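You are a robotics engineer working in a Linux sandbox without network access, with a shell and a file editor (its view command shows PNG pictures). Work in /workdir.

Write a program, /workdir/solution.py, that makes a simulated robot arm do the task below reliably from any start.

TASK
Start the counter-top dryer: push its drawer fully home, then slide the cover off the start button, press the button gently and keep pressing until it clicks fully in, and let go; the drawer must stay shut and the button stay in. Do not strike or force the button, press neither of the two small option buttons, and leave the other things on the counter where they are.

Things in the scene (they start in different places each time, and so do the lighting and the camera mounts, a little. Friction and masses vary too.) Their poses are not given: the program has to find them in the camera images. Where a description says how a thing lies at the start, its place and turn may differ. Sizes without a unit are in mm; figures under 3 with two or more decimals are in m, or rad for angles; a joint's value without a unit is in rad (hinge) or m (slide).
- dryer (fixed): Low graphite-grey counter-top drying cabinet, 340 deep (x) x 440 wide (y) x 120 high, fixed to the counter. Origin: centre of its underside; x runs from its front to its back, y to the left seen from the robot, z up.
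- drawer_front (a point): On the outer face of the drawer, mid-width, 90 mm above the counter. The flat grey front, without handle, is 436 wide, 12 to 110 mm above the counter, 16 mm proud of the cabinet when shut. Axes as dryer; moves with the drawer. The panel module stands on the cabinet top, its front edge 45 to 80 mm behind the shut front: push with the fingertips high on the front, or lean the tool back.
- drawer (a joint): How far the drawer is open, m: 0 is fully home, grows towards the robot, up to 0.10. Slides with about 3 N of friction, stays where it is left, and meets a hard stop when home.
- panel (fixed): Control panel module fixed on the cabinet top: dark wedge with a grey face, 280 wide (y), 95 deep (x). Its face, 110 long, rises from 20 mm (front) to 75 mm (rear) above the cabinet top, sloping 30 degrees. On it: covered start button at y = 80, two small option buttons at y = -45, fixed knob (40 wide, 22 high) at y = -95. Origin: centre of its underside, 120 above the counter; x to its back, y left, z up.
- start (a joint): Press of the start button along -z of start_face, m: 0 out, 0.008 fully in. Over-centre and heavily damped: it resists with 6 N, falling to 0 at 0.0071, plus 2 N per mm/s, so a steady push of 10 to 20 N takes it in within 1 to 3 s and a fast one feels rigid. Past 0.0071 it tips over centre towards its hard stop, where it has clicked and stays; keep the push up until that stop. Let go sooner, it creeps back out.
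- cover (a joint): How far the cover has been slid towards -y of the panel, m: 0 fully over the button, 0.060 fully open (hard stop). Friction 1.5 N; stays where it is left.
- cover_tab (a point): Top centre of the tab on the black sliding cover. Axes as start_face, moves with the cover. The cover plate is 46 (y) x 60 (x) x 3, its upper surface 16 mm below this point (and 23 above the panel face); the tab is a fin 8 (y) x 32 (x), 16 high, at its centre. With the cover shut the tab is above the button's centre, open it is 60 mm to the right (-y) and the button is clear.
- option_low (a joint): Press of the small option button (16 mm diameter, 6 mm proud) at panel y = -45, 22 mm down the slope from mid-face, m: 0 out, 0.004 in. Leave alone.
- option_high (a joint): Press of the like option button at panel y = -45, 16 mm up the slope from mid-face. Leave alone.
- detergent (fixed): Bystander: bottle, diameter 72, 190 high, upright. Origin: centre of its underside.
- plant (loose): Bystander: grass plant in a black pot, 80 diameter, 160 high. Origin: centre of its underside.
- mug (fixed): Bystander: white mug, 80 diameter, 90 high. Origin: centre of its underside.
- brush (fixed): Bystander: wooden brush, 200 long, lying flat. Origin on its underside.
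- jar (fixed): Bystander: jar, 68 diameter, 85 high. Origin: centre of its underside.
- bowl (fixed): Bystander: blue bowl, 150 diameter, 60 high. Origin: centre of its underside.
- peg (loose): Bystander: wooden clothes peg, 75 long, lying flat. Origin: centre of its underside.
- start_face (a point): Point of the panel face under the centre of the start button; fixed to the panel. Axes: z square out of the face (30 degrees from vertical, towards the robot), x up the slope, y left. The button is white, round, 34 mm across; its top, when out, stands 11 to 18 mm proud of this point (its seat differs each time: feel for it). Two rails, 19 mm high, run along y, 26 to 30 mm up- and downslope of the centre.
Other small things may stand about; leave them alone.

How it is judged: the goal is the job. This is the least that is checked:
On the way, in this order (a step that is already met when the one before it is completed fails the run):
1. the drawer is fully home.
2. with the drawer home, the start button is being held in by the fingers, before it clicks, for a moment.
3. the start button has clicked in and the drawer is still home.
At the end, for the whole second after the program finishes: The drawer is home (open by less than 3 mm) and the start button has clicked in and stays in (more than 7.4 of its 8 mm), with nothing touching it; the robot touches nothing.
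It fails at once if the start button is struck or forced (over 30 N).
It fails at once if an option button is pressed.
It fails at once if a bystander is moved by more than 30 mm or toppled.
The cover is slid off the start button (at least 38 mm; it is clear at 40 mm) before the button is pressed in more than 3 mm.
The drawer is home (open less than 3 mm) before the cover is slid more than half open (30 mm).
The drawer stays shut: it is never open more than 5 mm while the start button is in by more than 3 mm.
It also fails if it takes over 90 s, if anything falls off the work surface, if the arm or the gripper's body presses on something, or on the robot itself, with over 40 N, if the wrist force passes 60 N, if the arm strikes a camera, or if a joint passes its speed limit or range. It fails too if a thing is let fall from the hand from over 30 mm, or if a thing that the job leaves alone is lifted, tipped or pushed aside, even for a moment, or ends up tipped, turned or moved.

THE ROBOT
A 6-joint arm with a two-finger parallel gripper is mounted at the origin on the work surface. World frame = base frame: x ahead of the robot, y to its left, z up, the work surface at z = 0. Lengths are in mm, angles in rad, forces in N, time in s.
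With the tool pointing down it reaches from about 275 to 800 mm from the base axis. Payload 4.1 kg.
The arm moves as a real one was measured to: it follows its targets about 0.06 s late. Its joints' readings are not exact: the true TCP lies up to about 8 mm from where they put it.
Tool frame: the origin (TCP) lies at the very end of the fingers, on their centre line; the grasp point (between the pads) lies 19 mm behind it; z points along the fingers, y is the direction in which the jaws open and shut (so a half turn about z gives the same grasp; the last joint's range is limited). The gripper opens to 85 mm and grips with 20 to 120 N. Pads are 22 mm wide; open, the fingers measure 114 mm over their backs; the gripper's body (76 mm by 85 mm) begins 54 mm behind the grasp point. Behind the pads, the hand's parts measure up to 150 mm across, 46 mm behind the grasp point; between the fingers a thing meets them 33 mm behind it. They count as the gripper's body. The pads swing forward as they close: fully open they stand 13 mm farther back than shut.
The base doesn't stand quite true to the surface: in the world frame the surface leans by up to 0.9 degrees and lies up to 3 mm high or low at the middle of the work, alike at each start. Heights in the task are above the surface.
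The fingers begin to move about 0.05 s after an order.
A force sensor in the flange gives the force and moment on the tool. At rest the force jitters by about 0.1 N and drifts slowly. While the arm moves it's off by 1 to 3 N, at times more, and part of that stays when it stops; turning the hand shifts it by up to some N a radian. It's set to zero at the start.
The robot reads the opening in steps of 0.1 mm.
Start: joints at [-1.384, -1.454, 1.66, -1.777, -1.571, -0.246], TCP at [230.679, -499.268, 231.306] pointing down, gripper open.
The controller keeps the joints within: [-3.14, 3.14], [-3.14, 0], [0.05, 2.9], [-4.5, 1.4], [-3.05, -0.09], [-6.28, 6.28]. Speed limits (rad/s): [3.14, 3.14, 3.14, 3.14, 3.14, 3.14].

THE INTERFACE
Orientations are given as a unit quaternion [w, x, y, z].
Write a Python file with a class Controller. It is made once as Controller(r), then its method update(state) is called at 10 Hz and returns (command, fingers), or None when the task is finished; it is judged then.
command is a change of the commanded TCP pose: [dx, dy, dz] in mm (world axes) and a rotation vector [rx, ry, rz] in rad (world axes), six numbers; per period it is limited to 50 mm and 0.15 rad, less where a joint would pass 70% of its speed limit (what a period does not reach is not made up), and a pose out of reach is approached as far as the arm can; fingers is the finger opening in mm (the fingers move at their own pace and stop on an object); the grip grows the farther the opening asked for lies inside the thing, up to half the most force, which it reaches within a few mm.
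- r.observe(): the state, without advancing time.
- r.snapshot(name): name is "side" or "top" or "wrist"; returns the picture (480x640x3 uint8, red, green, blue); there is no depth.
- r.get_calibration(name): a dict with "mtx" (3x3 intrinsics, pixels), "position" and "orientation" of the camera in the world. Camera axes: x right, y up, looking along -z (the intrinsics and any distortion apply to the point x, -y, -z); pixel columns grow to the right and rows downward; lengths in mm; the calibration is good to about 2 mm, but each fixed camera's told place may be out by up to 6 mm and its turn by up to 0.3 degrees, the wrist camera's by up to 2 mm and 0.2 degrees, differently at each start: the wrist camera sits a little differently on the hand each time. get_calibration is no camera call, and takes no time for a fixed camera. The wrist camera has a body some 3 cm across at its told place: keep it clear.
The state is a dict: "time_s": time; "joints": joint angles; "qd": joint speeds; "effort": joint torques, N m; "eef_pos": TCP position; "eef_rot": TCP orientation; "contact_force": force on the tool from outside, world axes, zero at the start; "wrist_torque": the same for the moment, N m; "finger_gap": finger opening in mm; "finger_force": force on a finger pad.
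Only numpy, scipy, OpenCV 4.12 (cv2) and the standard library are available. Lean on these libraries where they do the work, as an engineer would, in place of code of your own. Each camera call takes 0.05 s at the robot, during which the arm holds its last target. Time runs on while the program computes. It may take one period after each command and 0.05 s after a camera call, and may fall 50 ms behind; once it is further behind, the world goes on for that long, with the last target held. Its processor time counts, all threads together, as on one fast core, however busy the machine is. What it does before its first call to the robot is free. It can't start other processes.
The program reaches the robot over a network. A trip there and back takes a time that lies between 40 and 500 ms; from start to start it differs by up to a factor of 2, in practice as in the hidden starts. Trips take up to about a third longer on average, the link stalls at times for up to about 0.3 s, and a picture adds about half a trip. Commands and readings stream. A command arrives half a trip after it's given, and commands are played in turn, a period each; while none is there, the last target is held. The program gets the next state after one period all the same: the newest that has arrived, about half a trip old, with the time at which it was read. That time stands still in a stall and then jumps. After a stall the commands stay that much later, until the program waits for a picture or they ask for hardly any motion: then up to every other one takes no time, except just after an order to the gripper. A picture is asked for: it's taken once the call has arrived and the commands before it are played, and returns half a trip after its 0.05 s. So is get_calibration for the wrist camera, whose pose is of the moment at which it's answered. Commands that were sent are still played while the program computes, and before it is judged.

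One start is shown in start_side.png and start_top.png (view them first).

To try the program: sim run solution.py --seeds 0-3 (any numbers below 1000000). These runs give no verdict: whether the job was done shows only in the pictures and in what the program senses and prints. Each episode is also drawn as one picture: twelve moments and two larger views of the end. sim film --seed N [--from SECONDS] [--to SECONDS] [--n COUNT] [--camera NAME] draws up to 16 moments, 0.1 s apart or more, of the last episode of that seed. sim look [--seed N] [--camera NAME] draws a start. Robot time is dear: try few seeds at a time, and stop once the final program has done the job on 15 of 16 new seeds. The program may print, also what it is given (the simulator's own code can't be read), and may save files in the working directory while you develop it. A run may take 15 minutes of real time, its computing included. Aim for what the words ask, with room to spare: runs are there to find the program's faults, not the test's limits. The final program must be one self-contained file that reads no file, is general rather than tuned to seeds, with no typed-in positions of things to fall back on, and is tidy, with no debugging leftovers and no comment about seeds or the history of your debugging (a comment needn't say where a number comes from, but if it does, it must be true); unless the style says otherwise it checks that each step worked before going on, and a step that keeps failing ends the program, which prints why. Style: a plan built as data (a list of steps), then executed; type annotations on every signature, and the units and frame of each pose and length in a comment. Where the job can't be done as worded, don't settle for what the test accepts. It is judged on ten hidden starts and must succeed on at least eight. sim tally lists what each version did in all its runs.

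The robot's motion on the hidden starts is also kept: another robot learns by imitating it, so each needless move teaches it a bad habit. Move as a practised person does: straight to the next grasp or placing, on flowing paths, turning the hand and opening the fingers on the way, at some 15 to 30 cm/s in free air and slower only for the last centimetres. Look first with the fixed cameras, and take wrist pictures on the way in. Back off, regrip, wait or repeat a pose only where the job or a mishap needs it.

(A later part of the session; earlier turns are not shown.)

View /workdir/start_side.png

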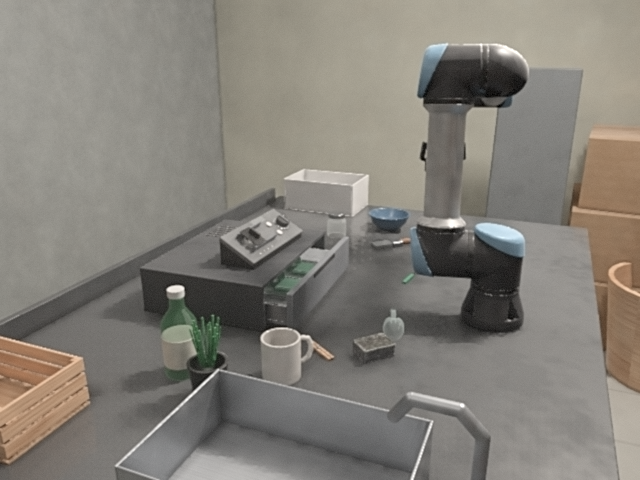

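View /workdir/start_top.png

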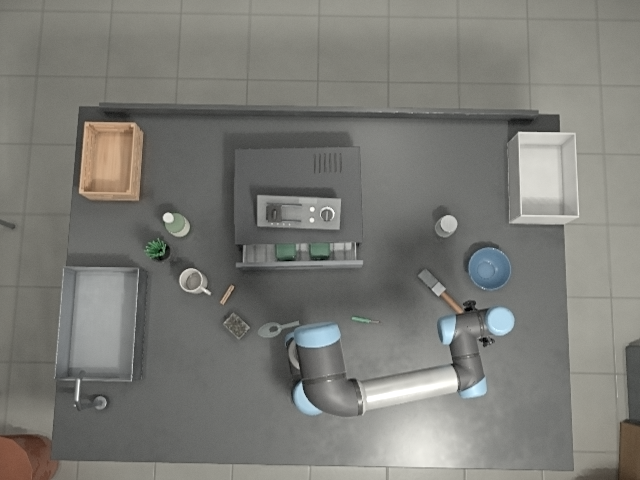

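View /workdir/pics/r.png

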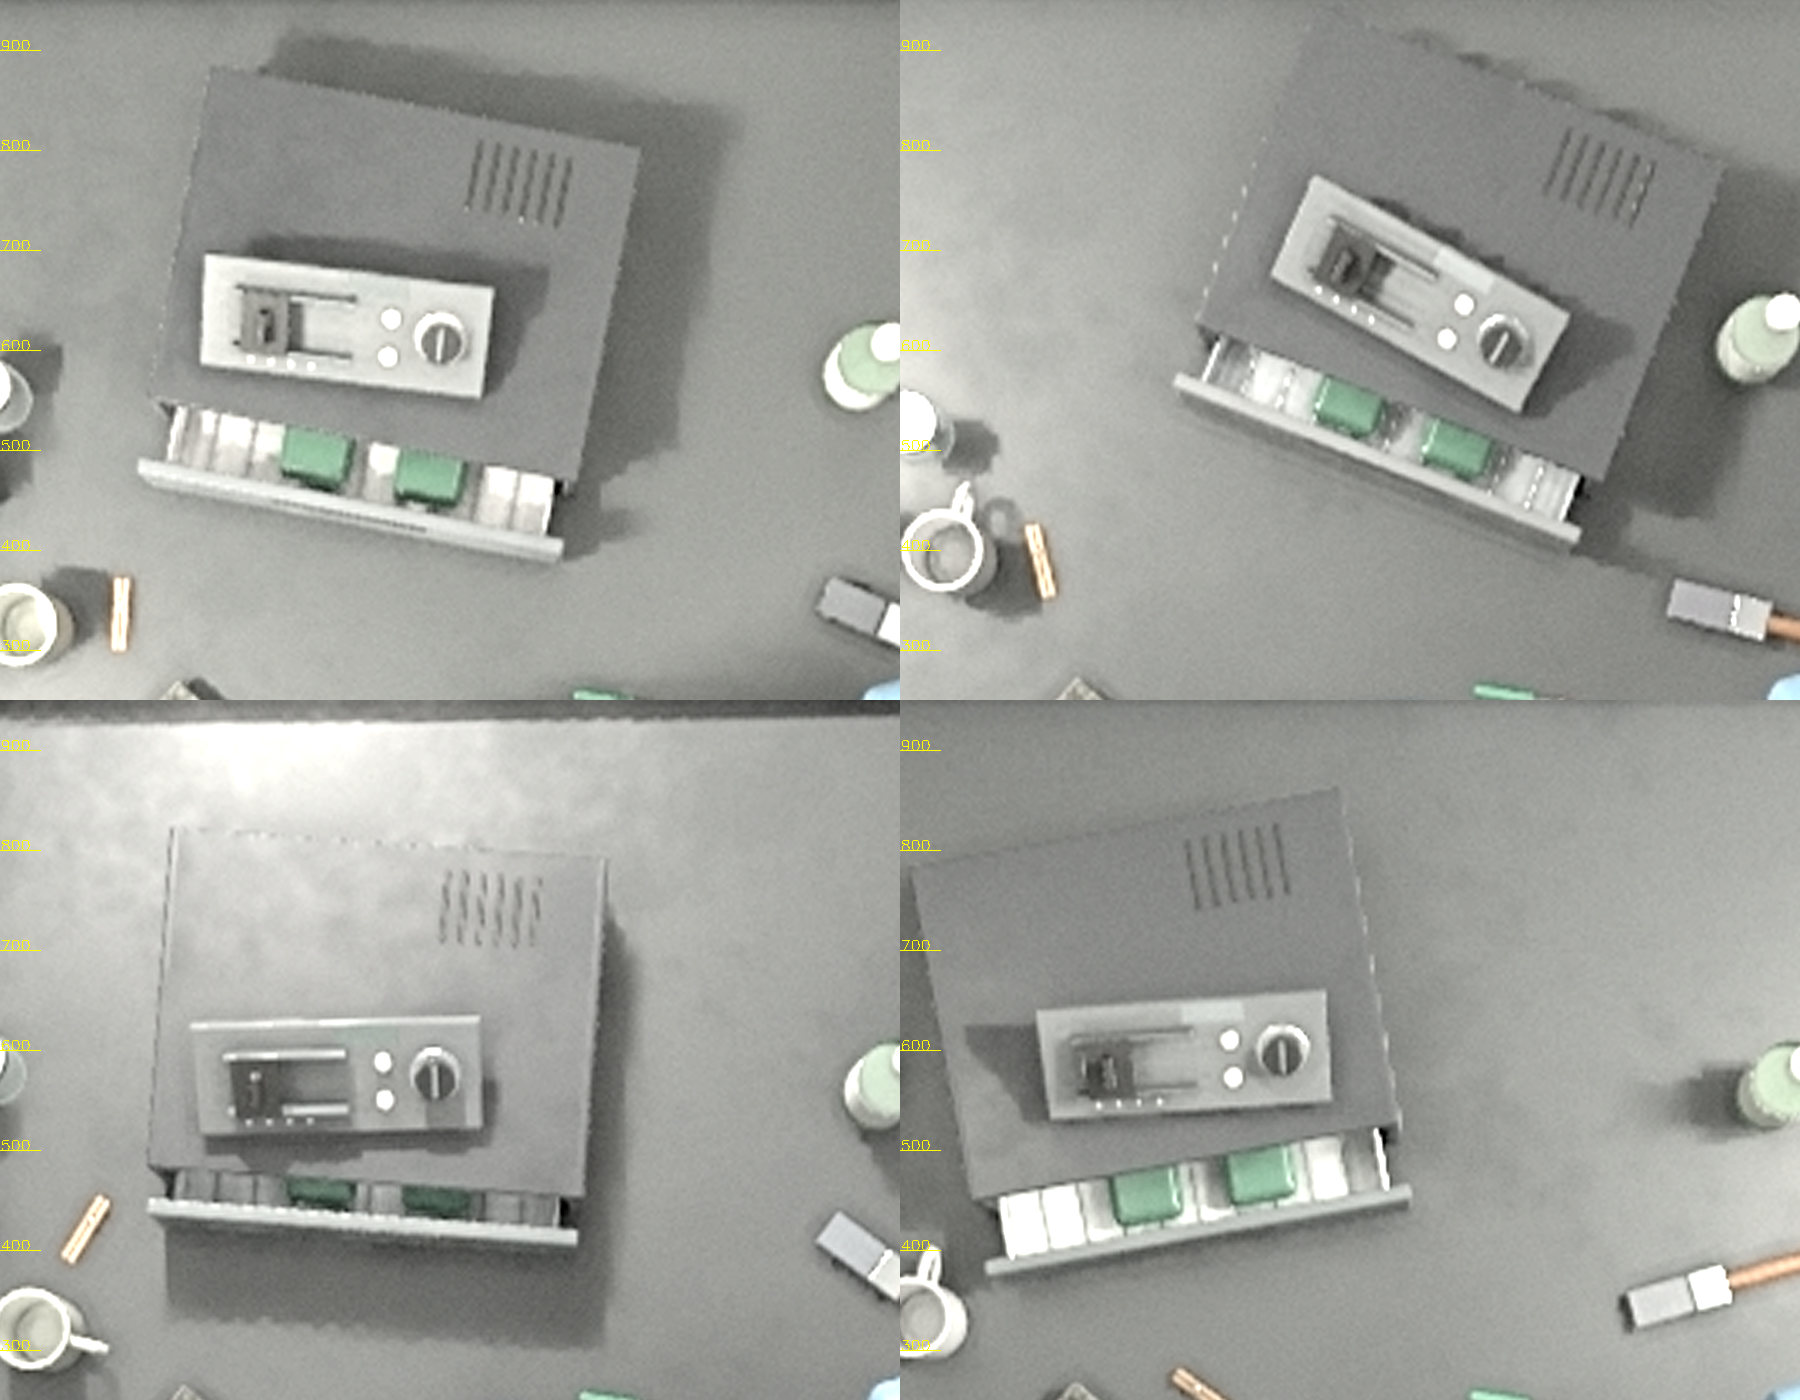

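```bash
cd /workdir; cat > dev/v0.py <<'E'
import cv2,numpy as np
from scipy.spatial.transform import Rotation as Ro
class Cam:
    def __init__(s,c):
        s.K=c['mtx'];s.p=np.array(c['position']);s.R=Ro.from_quat(c['orientation'],scalar_first=True).as_matrix()@np.diag([1,-1,-1])
    def proj(s,P):
        p=(P-s.p)@s.R@s.K.T
        return p[...,:2]/p[...,2:]
def line(a,b,pol,step=6):
    a,b=np.array(a,float),np.array(b,float);L=np.linalg.norm(b-a);n=max(1,int(L/step))
    t=(np.arange(n)+.5)/n
    return np.c_[a+t[:,None]*(b-a),np.tile((b-a)/L,(n,1)),np.full(n,pol)]
def rect(x0,x1,y0,y1,z,pol,step=6):
    c=[(x0,y0,z),(x1,y0,z),(x1,y1,z),(x0,y1,z)]
    return np.vstack([line(c[i],c[(i+1)%4],pol,step) for i in range(4)])
def circ(x,y,z,r,pol,n=16):
    a=np.arange(n)*2*np.pi/n
    return np.c_[x+r*np.cos(a),y+r*np.sin(a),0*a+z,-np.sin(a),np.cos(a),0*a,0*a+pol]
def move(m,R,t):
    return np.c_[m[:,:3]@R.T+t,m[:,3:6]@R.T,m[:,6]]
Rz=lambda a:Ro.from_euler('z',a).as_matrix()
SL=Ro.from_euler('y',-np.pi/6).as_matrix()
FACE=np.vstack([rect(-55,55,-140,140,0,1),circ(-22,-45,6,8,1),circ(16,-45,6,8,1),circ(0,-95,22,18,-1)])
PANEL=move(FACE,SL,[0,0,167.5])
CAB=np.vstack([rect(-170,170,-220,220,120,0)])
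FRONT=rect(-186,-170,-218,218,110,1)
G=3.
def feats(img,cam,z,xs,ys):
    X,Y=np.meshgrid(xs,ys,indexing='ij')
    uv=cam.proj(np.stack([X,Y,X*0+z],-1)).astype(np.float32)
    g=np.log(cv2.cvtColor(img,cv2.COLOR_RGB2GRAY).astype(np.float32)+10)
    g=cv2.GaussianBlur(cv2.remap(g,uv,None,cv2.INTER_LINEAR),(0,0),.8)
    gx=cv2.Sobel(g,-1,0,1)/8;gy=cv2.Sobel(g,-1,1,0)/8
    m=np.hypot(gx,gy)+1e-9;w=m/(m+.02);c,s=gx/m,gy/m
    return np.dstack([w*c,w*s,w*(c*c-s*s),w*2*c*s]).astype(np.float32)
def scoremap(F,m,yaw,cam,z,near):
    m=move(m,Rz(yaw),0); ray=np.r_[near,z]-cam.p
    p=(m[:,:2]+(z-m[:,2:3])*ray[:2]/ray[2])/G
    n=np.c_[-m[:,4],m[:,3]];n/=np.linalg.norm(n,axis=1)[:,None];pol=m[:,6]
    v=np.c_[n*pol[:,None],(pol==0)*(n[:,0]**2-n[:,1]**2),(pol==0)*2*n[:,0]*n[:,1]]
    ij=np.round(p).astype(int);h=np.abs(ij).max(0)
    T=np.zeros((2*h[0]+1,2*h[1]+1,4),np.float32);np.add.at(T,(ij[:,0]+h[0],ij[:,1]+h[1]),v)
    return cv2.matchTemplate(cv2.copyMakeBorder(F,h[0],h[0],h[1],h[1],cv2.BORDER_CONSTANT),T,cv2.TM_CCORR)/len(m)
def coarse(img,cam):
    xs=np.arange(350,900,G);ys=np.arange(-450,450,G)
    F=feats(img,cam,167,xs,ys);best=(-1,)
    for yaw in np.radians(np.arange(-46,47,2)):
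        S=scoremap(F,PANEL,yaw,cam,167,[600,0]);i,j=np.unravel_index(S.argmax(),S.shape)
        best=max(best,(S[i,j],xs[i],ys[j],yaw))
    P=best
    c=np.array(P[1:3])+Rz(P[3])[:2,0]*75
    xs=c[0]+np.arange(-330,331,G);ys=c[1]+np.arange(-330,331,G)
    F=feats(img,cam,120,xs,ys);best=(-1,)
    X,Y=np.meshgrid(xs,ys,indexing='ij')
    for yaw in P[3]+np.radians(np.arange(-14,14.1,1)):
        S=scoremap(F,CAB,yaw,cam,120,c);D=scoremap(F,FRONT,yaw,cam,120,c)
        u=Rz(yaw)[:2,0]
        al=(X-P[1])*u[0]+(Y-P[2])*u[1];ac=-(X-P[1])*u[1]+(Y-P[2])*u[0]
        I,J=np.nonzero((abs(al-68)<40)&(abs(ac)<85))
        for d in np.arange(15,106,3):
            s=S[I,J]+.5*D[I-int(round(d*u[0]/G)),J-int(round(d*u[1]/G))];k=s.argmax()
            best=max(best,(s[k],xs[I[k]],ys[J[k]],yaw,d,al[I[k],J[k]],ac[I[k],J[k]]))
    return P,best
if __name__=='__main__':
    import pickle,time
    cv2.setNumThreads(1);L=[]
    for i in range(20):
        d=pickle.load(open(f'data/d{i}.pkl','rb'));cam=Cam(d['top_c']);t=time.time()
        P,D=coarse(d['top'],cam);print(i,np.round(P,2),np.round(D,2),round(time.time()-t,2))
        im=cv2.resize(d['top'][...,::-1],None,fx=2,fy=2,interpolation=cv2.INTER_CUBIC)
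        for m,q in((PANEL,P),(CAB,D),(move(FRONT,np.eye(3),[-D[4],0,0]),D)):
            for u in cam.proj(move(m,Rz(q[3]),[q[1],q[2],0])[:,:3]): im[int(u[1]*2+1),int(u[0]*2+1)]=(0,0,255)
        L.append(im[220:600,420:820])
    cv2.imwrite('pics/mt.png',np.vstack([np.hstack(L[i:i+5]) for i in range(0,20,5)]))
E
python3 dev/v0.py
```

View /workdir/pics/mt.png

```text
0 [ 8.80e-01  6.14e+02  1.02e+02 -1.40e-01] [ 9.2000e-01  6.7627e+02  5.5560e+01 -1.9000e-01  5.7000e+01  6.9990e+01
 -3.3700e+01] 2.12
1 [ 8.80e-01  6.41e+02  2.40e+01 -7.00e-02] [ 9.9000e-01  7.1582e+02  2.7770e+01 -3.0000e-02  4.2000e+01  7.4640e+01
  6.3800e+00] 2.22
2 [ 8.70e-01  6.44e+02 -6.60e+01 -4.90e-01] [ 7.6000e-01  7.0422e+02 -1.1021e+02 -3.7000e-01  4.8000e+01  7.2060e+01
 -1.9690e+01] 2.4
3 [  0.83 587.    30.     0.  ] [9.700e-01 6.650e+02 4.500e+01 9.000e-02 5.400e+01 7.901e+01 8.140e+00] 2.33
4 [ 8.80e-01  6.38e+02 -3.60e+01 -1.70e-01] [ 8.2000e-01  7.0886e+02 -3.4020e+01 -9.0000e-02  4.8000e+01  7.0420e+01
  8.1400e+00] 2.19
5 [ 8.60e-01  5.45e+02  1.47e+02 -1.70e-01] [ 1.0500e+00  6.2486e+02  1.5498e+02 -3.0000e-02  3.9000e+01  7.9530e+01
  1.0760e+01] 2.28
6 [ 8.10e-01  6.08e+02 -4.50e+01 -3.00e-02] [ 8.2000e-01  6.8295e+02 -2.3620e+01 -2.0000e-02  3.6000e+01  7.4570e+01
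  2.2690e+01] 2.08
7 [7.70e-01 5.66e+02 1.08e+02 3.00e-02] [ 1.0000e+00  6.4095e+02  7.4620e+01 -7.0000e-02  3.3000e+01  7.7100e+01
 -2.8070e+01] 2.14
8 [  0.88 641.     9.     0.  ] [9.300e-01 7.130e+02 1.800e+01 2.000e-02 5.400e+01 7.215e+01 7.740e+00] 2.08
9 [ 8.60e-01  6.35e+02 -7.80e+01  1.40e-01] [ 9.6000e-01  7.0927e+02 -1.0956e+02  2.0000e-02  6.0000e+01  7.3710e+01
 -3.2850e+01] 2.16
10 [ 8.70e-01  6.53e+02 -4.50e+01 -3.00e-02] [ 1.0100e+00  7.3095e+02 -2.6620e+01 -1.6000e-01  3.6000e+01  7.4120e+01
  3.0350e+01] 2.12
11 [ 8.70e-01  5.45e+02  1.59e+02 -1.00e-01] [  0.97 622.59 121.16   0.    36.    77.59 -37.84] 2.29
12 [8.60e-01 5.84e+02 1.62e+02 7.00e-02] [7.3000e-01 6.5882e+02 1.9423e+02 1.7000e-01 5.4000e+01 7.9280e+01
 1.8750e+01] 2.23
13 [ 8.40e-01  6.53e+02  7.50e+01 -1.40e-01] [ 7.4000e-01  7.3627e+02  4.0560e+01  2.0000e-02  4.2000e+01  8.2660e+01
 -3.5890e+01] 2.3
14 [ 7.90e-01  6.05e+02 -1.20e+02  1.40e-01] [ 1.0700e+00  6.7627e+02 -1.2156e+02  7.0000e-02  3.3000e+01  7.0990e+01
 -6.5300e+00] 2.14
15 [ 8.10e-01  5.45e+02  1.02e+02 -1.40e-01] [ 9.4000e-01  6.2227e+02  1.2456e+02 -9.0000e-02  3.6000e+01  7.5010e+01
  2.9210e+01] 2.19
16 [ 8.50e-01  6.17e+02 -1.20e+01 -3.00e-02] [ 6.9000e-01  6.9795e+02  1.2380e+01 -1.4000e-01  5.7000e+01  7.6770e+01
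  3.5410e+01] 2.31
17 [8.80e-01 6.08e+02 1.02e+02 1.00e-01] [9.2000e-01 6.8559e+02 1.2184e+02 9.0000e-02 4.8000e+01 7.9020e+01
 1.3000e+01] 2.14
18 [ 8.6e-01  6.2e+02 -6.0e+00 -1.0e-01] [ 1.0000e+00  6.8859e+02 -1.3840e+01 -1.2000e-01  3.3000e+01  6.9030e+01
  5.8000e-01] 2.14
19 [ 8.10e-01  6.44e+02  1.08e+02 -1.40e-01] [ 6.5000e-01  7.1827e+02  7.3560e+01 -1.7000e-01  5.4000e+01  7.9120e+01
 -2.1020e+01] 2.1
```

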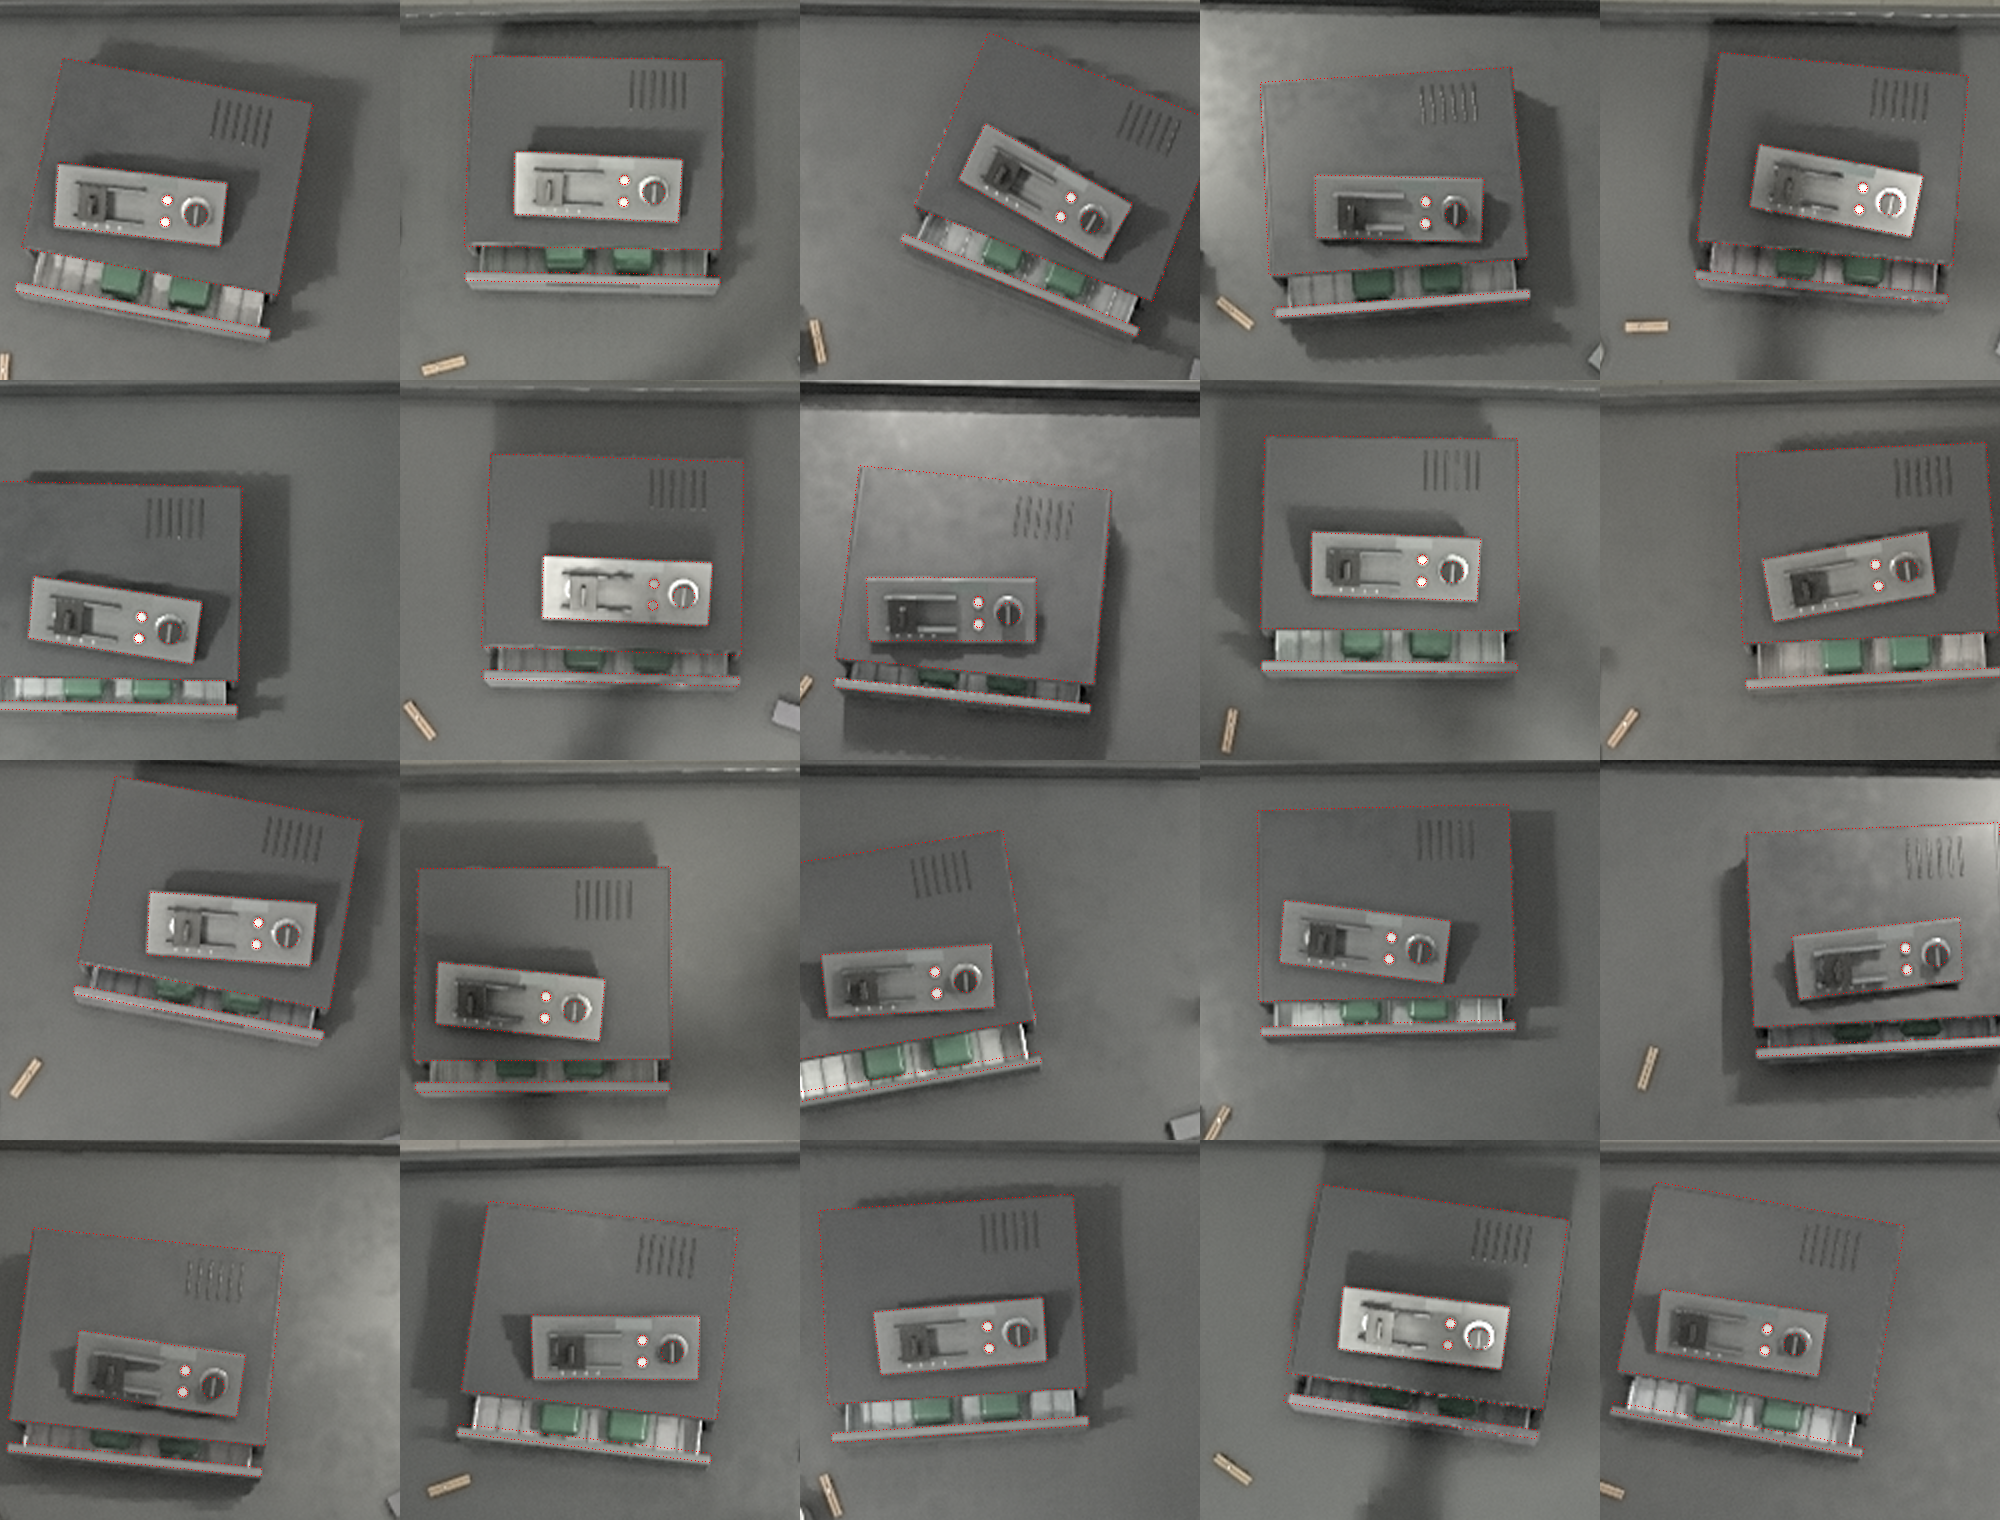

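```bash
cd /workdir; sed '/^if __name__/,$d' dev/v0.py > dev/e1.py; cat >> dev/e1.py <<'E'
import pickle,time
def toolrot(yaw,lean): return Ro.from_euler('z',yaw)*Ro.from_euler('y',-lean)*Ro.from_euler('x',np.pi)
class Controller:
    def __init__(s,r):
        s.r=r;s.st=r.observe();s.p=np.array(s.st['eef_pos']);s.R=Ro.from_quat(s.st['eef_rot'],scalar_first=True)
        s.D={'log':[],'pics':[]};s.g=s.run();s.tag=''
    def go(s,p,R,v=250):
        p0,R0=s.p.copy(),s.R;w=(R*R0.inv()).as_rotvec()
        n=int(max(np.linalg.norm(p-p0)/v*1.57,np.linalg.norm(w)/.8,.5)*10)+1
        for k in range(1,n+1):
            u=.5-.5*np.cos(np.pi*k/n)
            yield p0+u*(p-p0),Ro.from_rotvec(u*w)*R0
    def pic(s,n):
        im=s.r.snapshot('wrist');st=s.r.observe();c=s.r.get_calibration('wrist')
        s.D['pics'].append(dict(n=n,im=im,c=c,st=st,st2=s.r.observe(),p=s.p.copy(),R=s.R.as_matrix()))
    def run(s):
        im=s.r.snapshot('top');c=s.r.get_calibration('top');P,D=coarse(im,Cam(c))
        s.D.update(top=im,top_c=c,P=P,Dr=D)
        dw=lambda q:Rz(D[3])@np.array(q,float)+[D[1],D[2],0]
        fw=lambda q:Rz(P[3])@(SL@np.array(q,float)+[0,0,167.5])+[P[1],P[2],0]
        R1=toolrot(D[3],np.radians(18));R2=toolrot(P[3],np.radians(30))
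        yield from s.go(dw([-186-D[4]-20,0,270]),R1);s.pic('look')
        yield from s.go(dw([-186-D[4]-45,0,88]),R1)
        s.tag='push'
        yield from s.go(dw([-186-35,0,88]),R1,80)
        u=Rz(D[3])[:,0]
        for k in range(4): yield s.p,s.R
        f0=s.st['contact_force']
        for k in range(150):
            if -(s.st['contact_force']-f0)@u>9: break
            yield s.p+u*.4,s.R
        for k in range(8): yield s.p,s.R
        s.tag=''
        yield from s.go(s.p-u*20,R1)
        yield from s.go(s.p+[0,0,150],R1)
        yield from s.go(fw([0,100,90]),R2);s.pic('hover')
        yield from s.go(fw([0,80,60]),R2);s.pic('low')
        pickle.dump(s.D,open('/workdir/data/e_%d.pkl'%time.time_ns(),'wb'))
    def update(s,st):
        s.st=st
        s.D['log'].append((s.tag,s.p.copy(),st))
        t=next(s.g,None)
        if t is None: return None
        c=np.r_[t[0]-s.p,(t[1]*s.R.inv()).as_rotvec()];s.p,s.R=t[0].copy(),t[1]
        return c,0.
E
sim run dev/e1.py --seeds 6; mv data/e_*.pkl data/e6.pkl
cat > dev/s1.py <<'E'
import pickle,cv2,numpy as np,sys
np.set_printoptions(precision=2,suppress=True,linewidth=200)
d=pickle.load(open(sys.argv[1],'rb'));D=d['Dr'];u=np.array([np.cos(D[3]),np.sin(D[3]),0])
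for tag,p,st in d['log']:
    if tag: print(round(st['time_s'],2),round((p-[D[1],D[2],0])@u,2),round((st['eef_pos']-[D[1],D[2],0])@u,2),st['contact_force'],st['finger_gap'])
for p in d['pics']: print(p['n'],p['p'],p['st']['eef_pos'],p['st2']['eef_pos'],p['st']['time_s'],p['st2']['time_s'],p['st']['joints'])
cv2.imwrite('pics/w.png',np.hstack([p['im'][...,::-1] for p in d['pics']]))
E
python3 dev/s1.py data/e6.pkl
```

View /workdir/pics/w.png

```text
seed 6: ran (22.48 s, 1.03 s of it while the program computed)
  peaks (forces smoothed over 0.04 s; joint_speed as a share of its limit): {'wrist_N': 56.36, 'joint_speed': 0.24}
seed 6 drawn, picture: /workdir/pics/film_21_6.png
1 run
6.72 -265.87 -264.46 [-3.26  0.53 -0.54] 0.0
6.83 -262.61 -266.14 [-3.64 -0.98 -0.44] 0.0
6.93 -257.52 -267.01 [-3.67 -0.66  0.06] 0.0
7.03 -251.11 -266.49 [-4.41 -0.66 -0.4 ] 0.0
7.12 -244.0 -264.08 [-4.35 -0.89 -0.11] 0.0
7.22 -236.89 -259.8 [-4.37 -0.64 -0.82] 0.0
7.33 -230.48 -253.97 [-4.4  -0.23 -0.22] 0.0
7.43 -225.39 -246.58 [-3.77 -0.01 -0.25] 0.0
7.53 -222.13 -239.47 [-4.04 -1.25 -0.95] 0.0
7.62 -221.0 -233.33 [-3.6  -0.66 -0.62] 0.0
7.72 -221.0 -228.2 [-8.34 -0.43  2.56] -0.0
7.83 -221.0 -223.39 [-7.38 -0.23  1.61] -0.0
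7.93 -221.0 -221.45 [-7.28 -0.86  2.22] -0.0
8.03 -221.0 -221.03 [-7.43 -0.61  2.4 ] -0.0
8.13 -220.6 -221.03 [-7.12 -0.6   1.93] -0.0
8.23 -220.2 -221.03 [-7.   -0.62  1.85] -0.0
8.33 -219.8 -221.03 [-7.13 -0.44  1.79] -0.0
8.43 -219.4 -220.79 [-7.33 -0.2   2.18] -0.0
8.53 -219.0 -220.39 [-7.59 -0.41  2.17] -0.0
8.62 -218.6 -220.06 [-7.21 -0.34  2.37] -0.0
8.72 -218.2 -219.62 [-7.27 -0.47  2.14] -0.0
8.82 -217.8 -219.22 [-7.49 -0.3   2.08] -0.0
8.93 -217.4 -218.79 [-7.34 -0.55  2.14] -0.0
9.03 -217.0 -218.42 [-7.05 -0.23  2.4 ] -0.0
9.13 -216.6 -217.99 [-7.28 -0.66  1.74] -0.0
9.22 -216.2 -217.61 [-7.3  -0.89  1.84] -0.0
9.32 -215.8 -217.21 [-7.01 -1.26  1.78] -0.0
9.43 -215.4 -216.81 [-6.9  -1.4   1.81] -0.0
9.53 -215.0 -216.41 [-7.2  -1.32  1.79] -0.0
9.62 -214.6 -216.01 [-6.88 -1.3   2.15] -0.0
9.72 -214.2 -215.61 [-7.15 -0.88  2.04] -0.0
9.82 -213.8 -215.2 [-7.02 -1.28  1.96] -0.0
9.93 -213.4 -214.8 [-7.39 -0.78  1.94] -0.0
10.03 -213.0 -214.37 [-6.93 -0.44  1.83] -0.0
10.12 -212.6 -214.0 [-7.32 -0.24  2.46] -0.0
10.22 -212.2 -213.6 [-7.45 -0.78  2.49] -0.0
10.32 -211.8 -213.21 [-7.56 -0.75  2.02] -0.0
10.43 -211.4 -212.77 [-7.61 -0.92  2.34] -0.0
10.53 -211.0 -212.37 [-7.27 -0.55  2.38] -0.0
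10.62 -210.6 -212.0 [-7.35 -0.51  2.53] -0.0
10.73 -210.2 -211.57 [-7.79 -0.83  2.41] -0.0
10.83 -209.8 -211.17 [-7.74 -0.93  2.6 ] -0.0
10.93 -209.4 -210.76 [-7.97 -0.99  2.35] -0.0
11.03 -209.0 -210.4 [-8.15 -0.69  2.73] -0.0
11.13 -208.6 -209.96 [-7.88 -1.16  2.5 ] -0.0
11.22 -208.2 -209.62 [-7.36 -0.8   2.61] -0.0
11.32 -207.8 -209.19 [-7.47 -0.91  2.84] -0.0
11.43 -207.4 -208.75 [-7.28 -1.07  2.55] -0.0
11.53 -207.0 -208.35 [-7.16 -1.08  2.42] -0.0
11.63 -206.6 -207.95 [-7.38 -1.22  2.26] -0.0
11.73 -206.2 -207.55 [-7.15 -0.68  2.39] -0.0
11.82 -205.8 -207.18 [-7.2  -0.96  2.67] -0.0
11.93 -205.4 -206.75 [-7.29 -1.18  2.58] -0.0
12.03 -205.0 -206.38 [-7.47 -0.71  2.46] -0.0
12.13 -204.6 -205.95 [-7.38 -1.01  2.44] -0.0
12.23 -204.2 -205.54 [-7.63 -0.94  2.44] -0.0
12.33 -203.8 -205.15 [-7.56 -1.07  2.62] -0.0
12.43 -203.4 -204.74 [-7.45 -1.19  2.94] -0.0
12.53 -203.0 -204.37 [-7.32 -1.11  2.97] -0.0
12.62 -202.6 -204.0 [-7.05 -1.88  3.16] -0.0
12.73 -202.2 -203.54 [-7.4  -1.42  2.61] -0.0
12.82 -201.8 -203.18 [-7.13 -1.11  2.56] -0.0
12.93 -201.4 -202.77 [-7.51 -1.12  2.45] -0.0
13.03 -201.0 -202.37 [-7.12 -1.05  2.22] -0.0
13.13 -200.6 -201.93 [-6.98 -0.84  2.21] -0.0
13.22 -200.2 -201.56 [-7.06 -1.34  2.21] -0.0
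13.33 -199.8 -201.14 [-6.89 -1.38  2.27] -0.0
13.43 -199.4 -200.72 [-7.35 -1.18  2.34] -0.0
13.53 -199.0 -200.33 [-6.94 -0.97  2.22] -0.0
13.63 -198.6 -199.93 [-7.   -1.47  2.51] -0.0
13.73 -198.2 -199.53 [-6.91 -1.61  2.07] -0.0
13.82 -197.8 -199.15 [-7.15 -1.38  2.63] -0.0
13.93 -197.4 -198.73 [-7.24 -1.45  2.32] -0.0
14.03 -197.0 -198.32 [-7.29 -1.38  2.55] -0.0
14.13 -196.6 -197.92 [-7.43 -1.22  2.59] -0.0
14.23 -196.2 -197.52 [-7.25 -1.09  2.39] -0.0
14.33 -195.8 -197.12 [-7.24 -0.83  2.48] -0.0
14.43 -195.4 -196.76 [-7.58 -0.77  2.85] -0.0
14.53 -195.0 -196.31 [-7.49 -1.04  2.78] -0.0
14.62 -194.6 -195.95 [-7.69 -0.81  2.8 ] -0.0
14.72 -194.2 -195.54 [-7.38 -0.9   3.32] -0.0
14.82 -193.8 -195.14 [-7.65 -1.16  3.12] -0.0
14.93 -193.4 -194.74 [-7.4  -0.9   3.23] -0.0
15.03 -193.0 -194.37 [-7.45 -0.96  3.28] -0.0
15.13 -192.6 -193.94 [-6.8  -0.58  3.07] -0.0
15.22 -192.2 -193.6 [-6.83 -1.    3.28] -0.0
15.32 -191.8 -193.3 [-13.94  -0.62   7.71] -0.0
15.43 -191.4 -193.1 [-22.19   0.47  13.43] -0.0
15.53 -191.4 -192.94 [-29.61   0.6   18.63] -0.0
15.63 -191.4 -192.76 [-38.87   1.12  24.96] -0.0
15.72 -191.4 -192.61 [-46.91   2.18  30.28] -0.0
15.82 -191.4 -192.55 [-50.11   2.3   32.18] -0.0
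15.93 -191.4 -192.56 [-49.31   2.28  31.48] -0.0
16.02 -191.4 -192.56 [-49.27   2.59  31.64] -0.0
16.13 -191.4 -192.55 [-49.49   2.49  31.6 ] -0.0
16.23 -191.4 -192.56 [-49.51   2.44  31.35] -0.0
look [440.99 -19.39 270.  ] [441.   -19.36 270.  ] [441.   -19.39 270.01] 5.1333 5.4167 [-0.43 -1.94  2.09 -2.01 -1.45 -0.4 ]
hover [566.52  56.51 245.44] [566.53  56.59 245.37] [566.52  56.52 245.45] 19.2333 19.5167 [-0.17 -1.65  2.06 -2.49 -1.5  -0.12]
low [580.81  36.   219.46] [580.82  35.98 219.43] [580.81  36.01 219.46] 20.7583 21.05 [-0.21 -1.59  2.07 -2.57 -1.48 -0.16]
```

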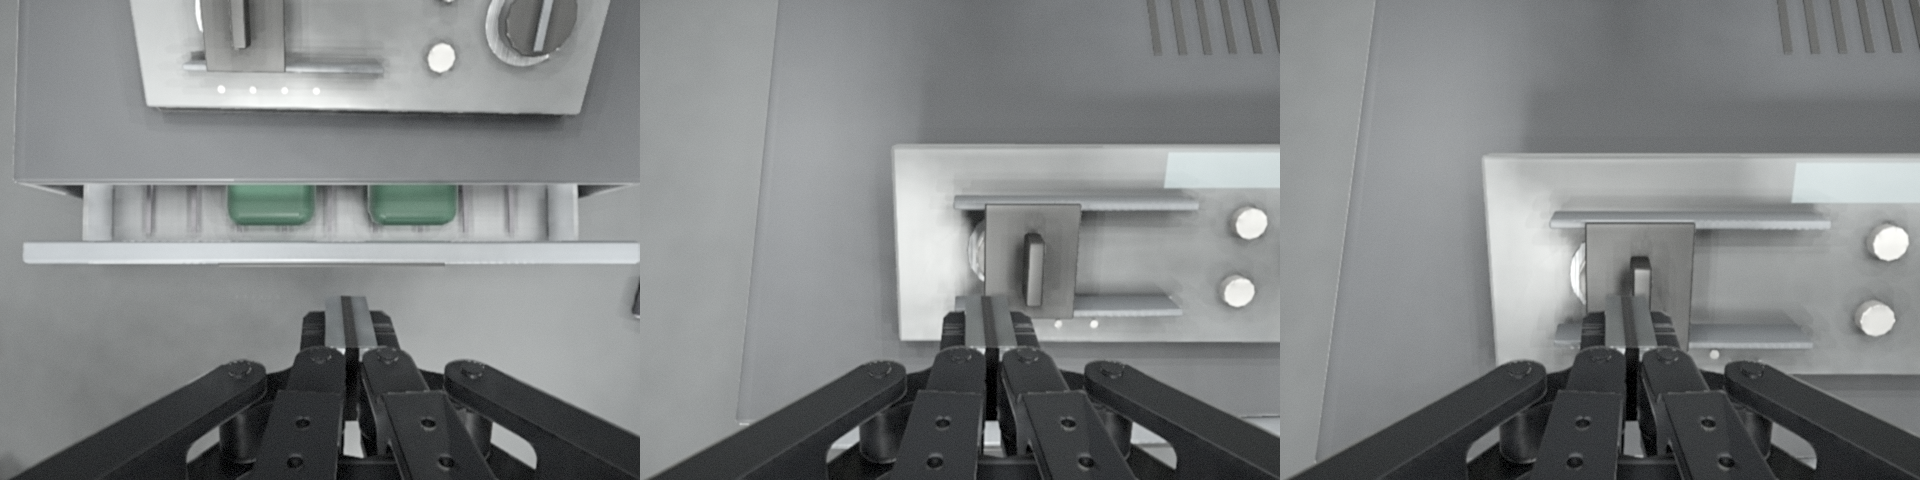

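```bash
cd /workdir; cat > dev/m1.py <<'E'
import sys;sys.path.insert(0,'dev')
from v0 import *
import pickle
from scipy.optimize import least_squares
np.set_printoptions(precision=2,suppress=True,linewidth=200)
d=pickle.load(open('data/e6.pkl','rb'));P=d['P'];D=d['Dr']
for p in d['pics']:
    c=Cam(p['c']);R=Ro.from_quat(p['st2']['eef_rot'],scalar_first=True).as_matrix()
    print((c.p-p['st2']['eef_pos'])@R,Ro.from_matrix(R.T@c.R).as_euler('zyx',degrees=True))
    print(c.proj(np.array([[11,7,0],[11,-7,0],[0,0,0]])@R.T+p['st2']['eef_pos']))
L=[]
for k,box in ((0,(0,320,0,320)),(1,(230,640,120,370)),(2,(180,640,130,400))):
    p=d['pics'][k];L.append(cv2.resize(p['im'][box[2]:box[3],box[0]:box[1],::-1],None,fx=3,fy=3,interpolation=cv2.INTER_CUBIC))
    cv2.imwrite(f'pics/z{k}.png',L[-1])
E
python3 dev/m1.py
```

View /workdir/pics/z1.png

View /workdir/pics/z0.png

```text
[  67.44   -6.56 -142.64] [ 90.   -15.62  -0.03]
[[363.63 286.67]
 [321.85 286.68]
 [342.37 316.78]]
[  67.44   -6.57 -142.64] [ 90.   -15.61  -0.03]
[[363.64 286.67]
 [321.86 286.67]
 [342.38 316.78]]
[  67.45   -6.56 -142.65] [ 90.   -15.61  -0.03]
[[363.62 286.68]
 [321.85 286.69]
 [342.37 316.79]]
```

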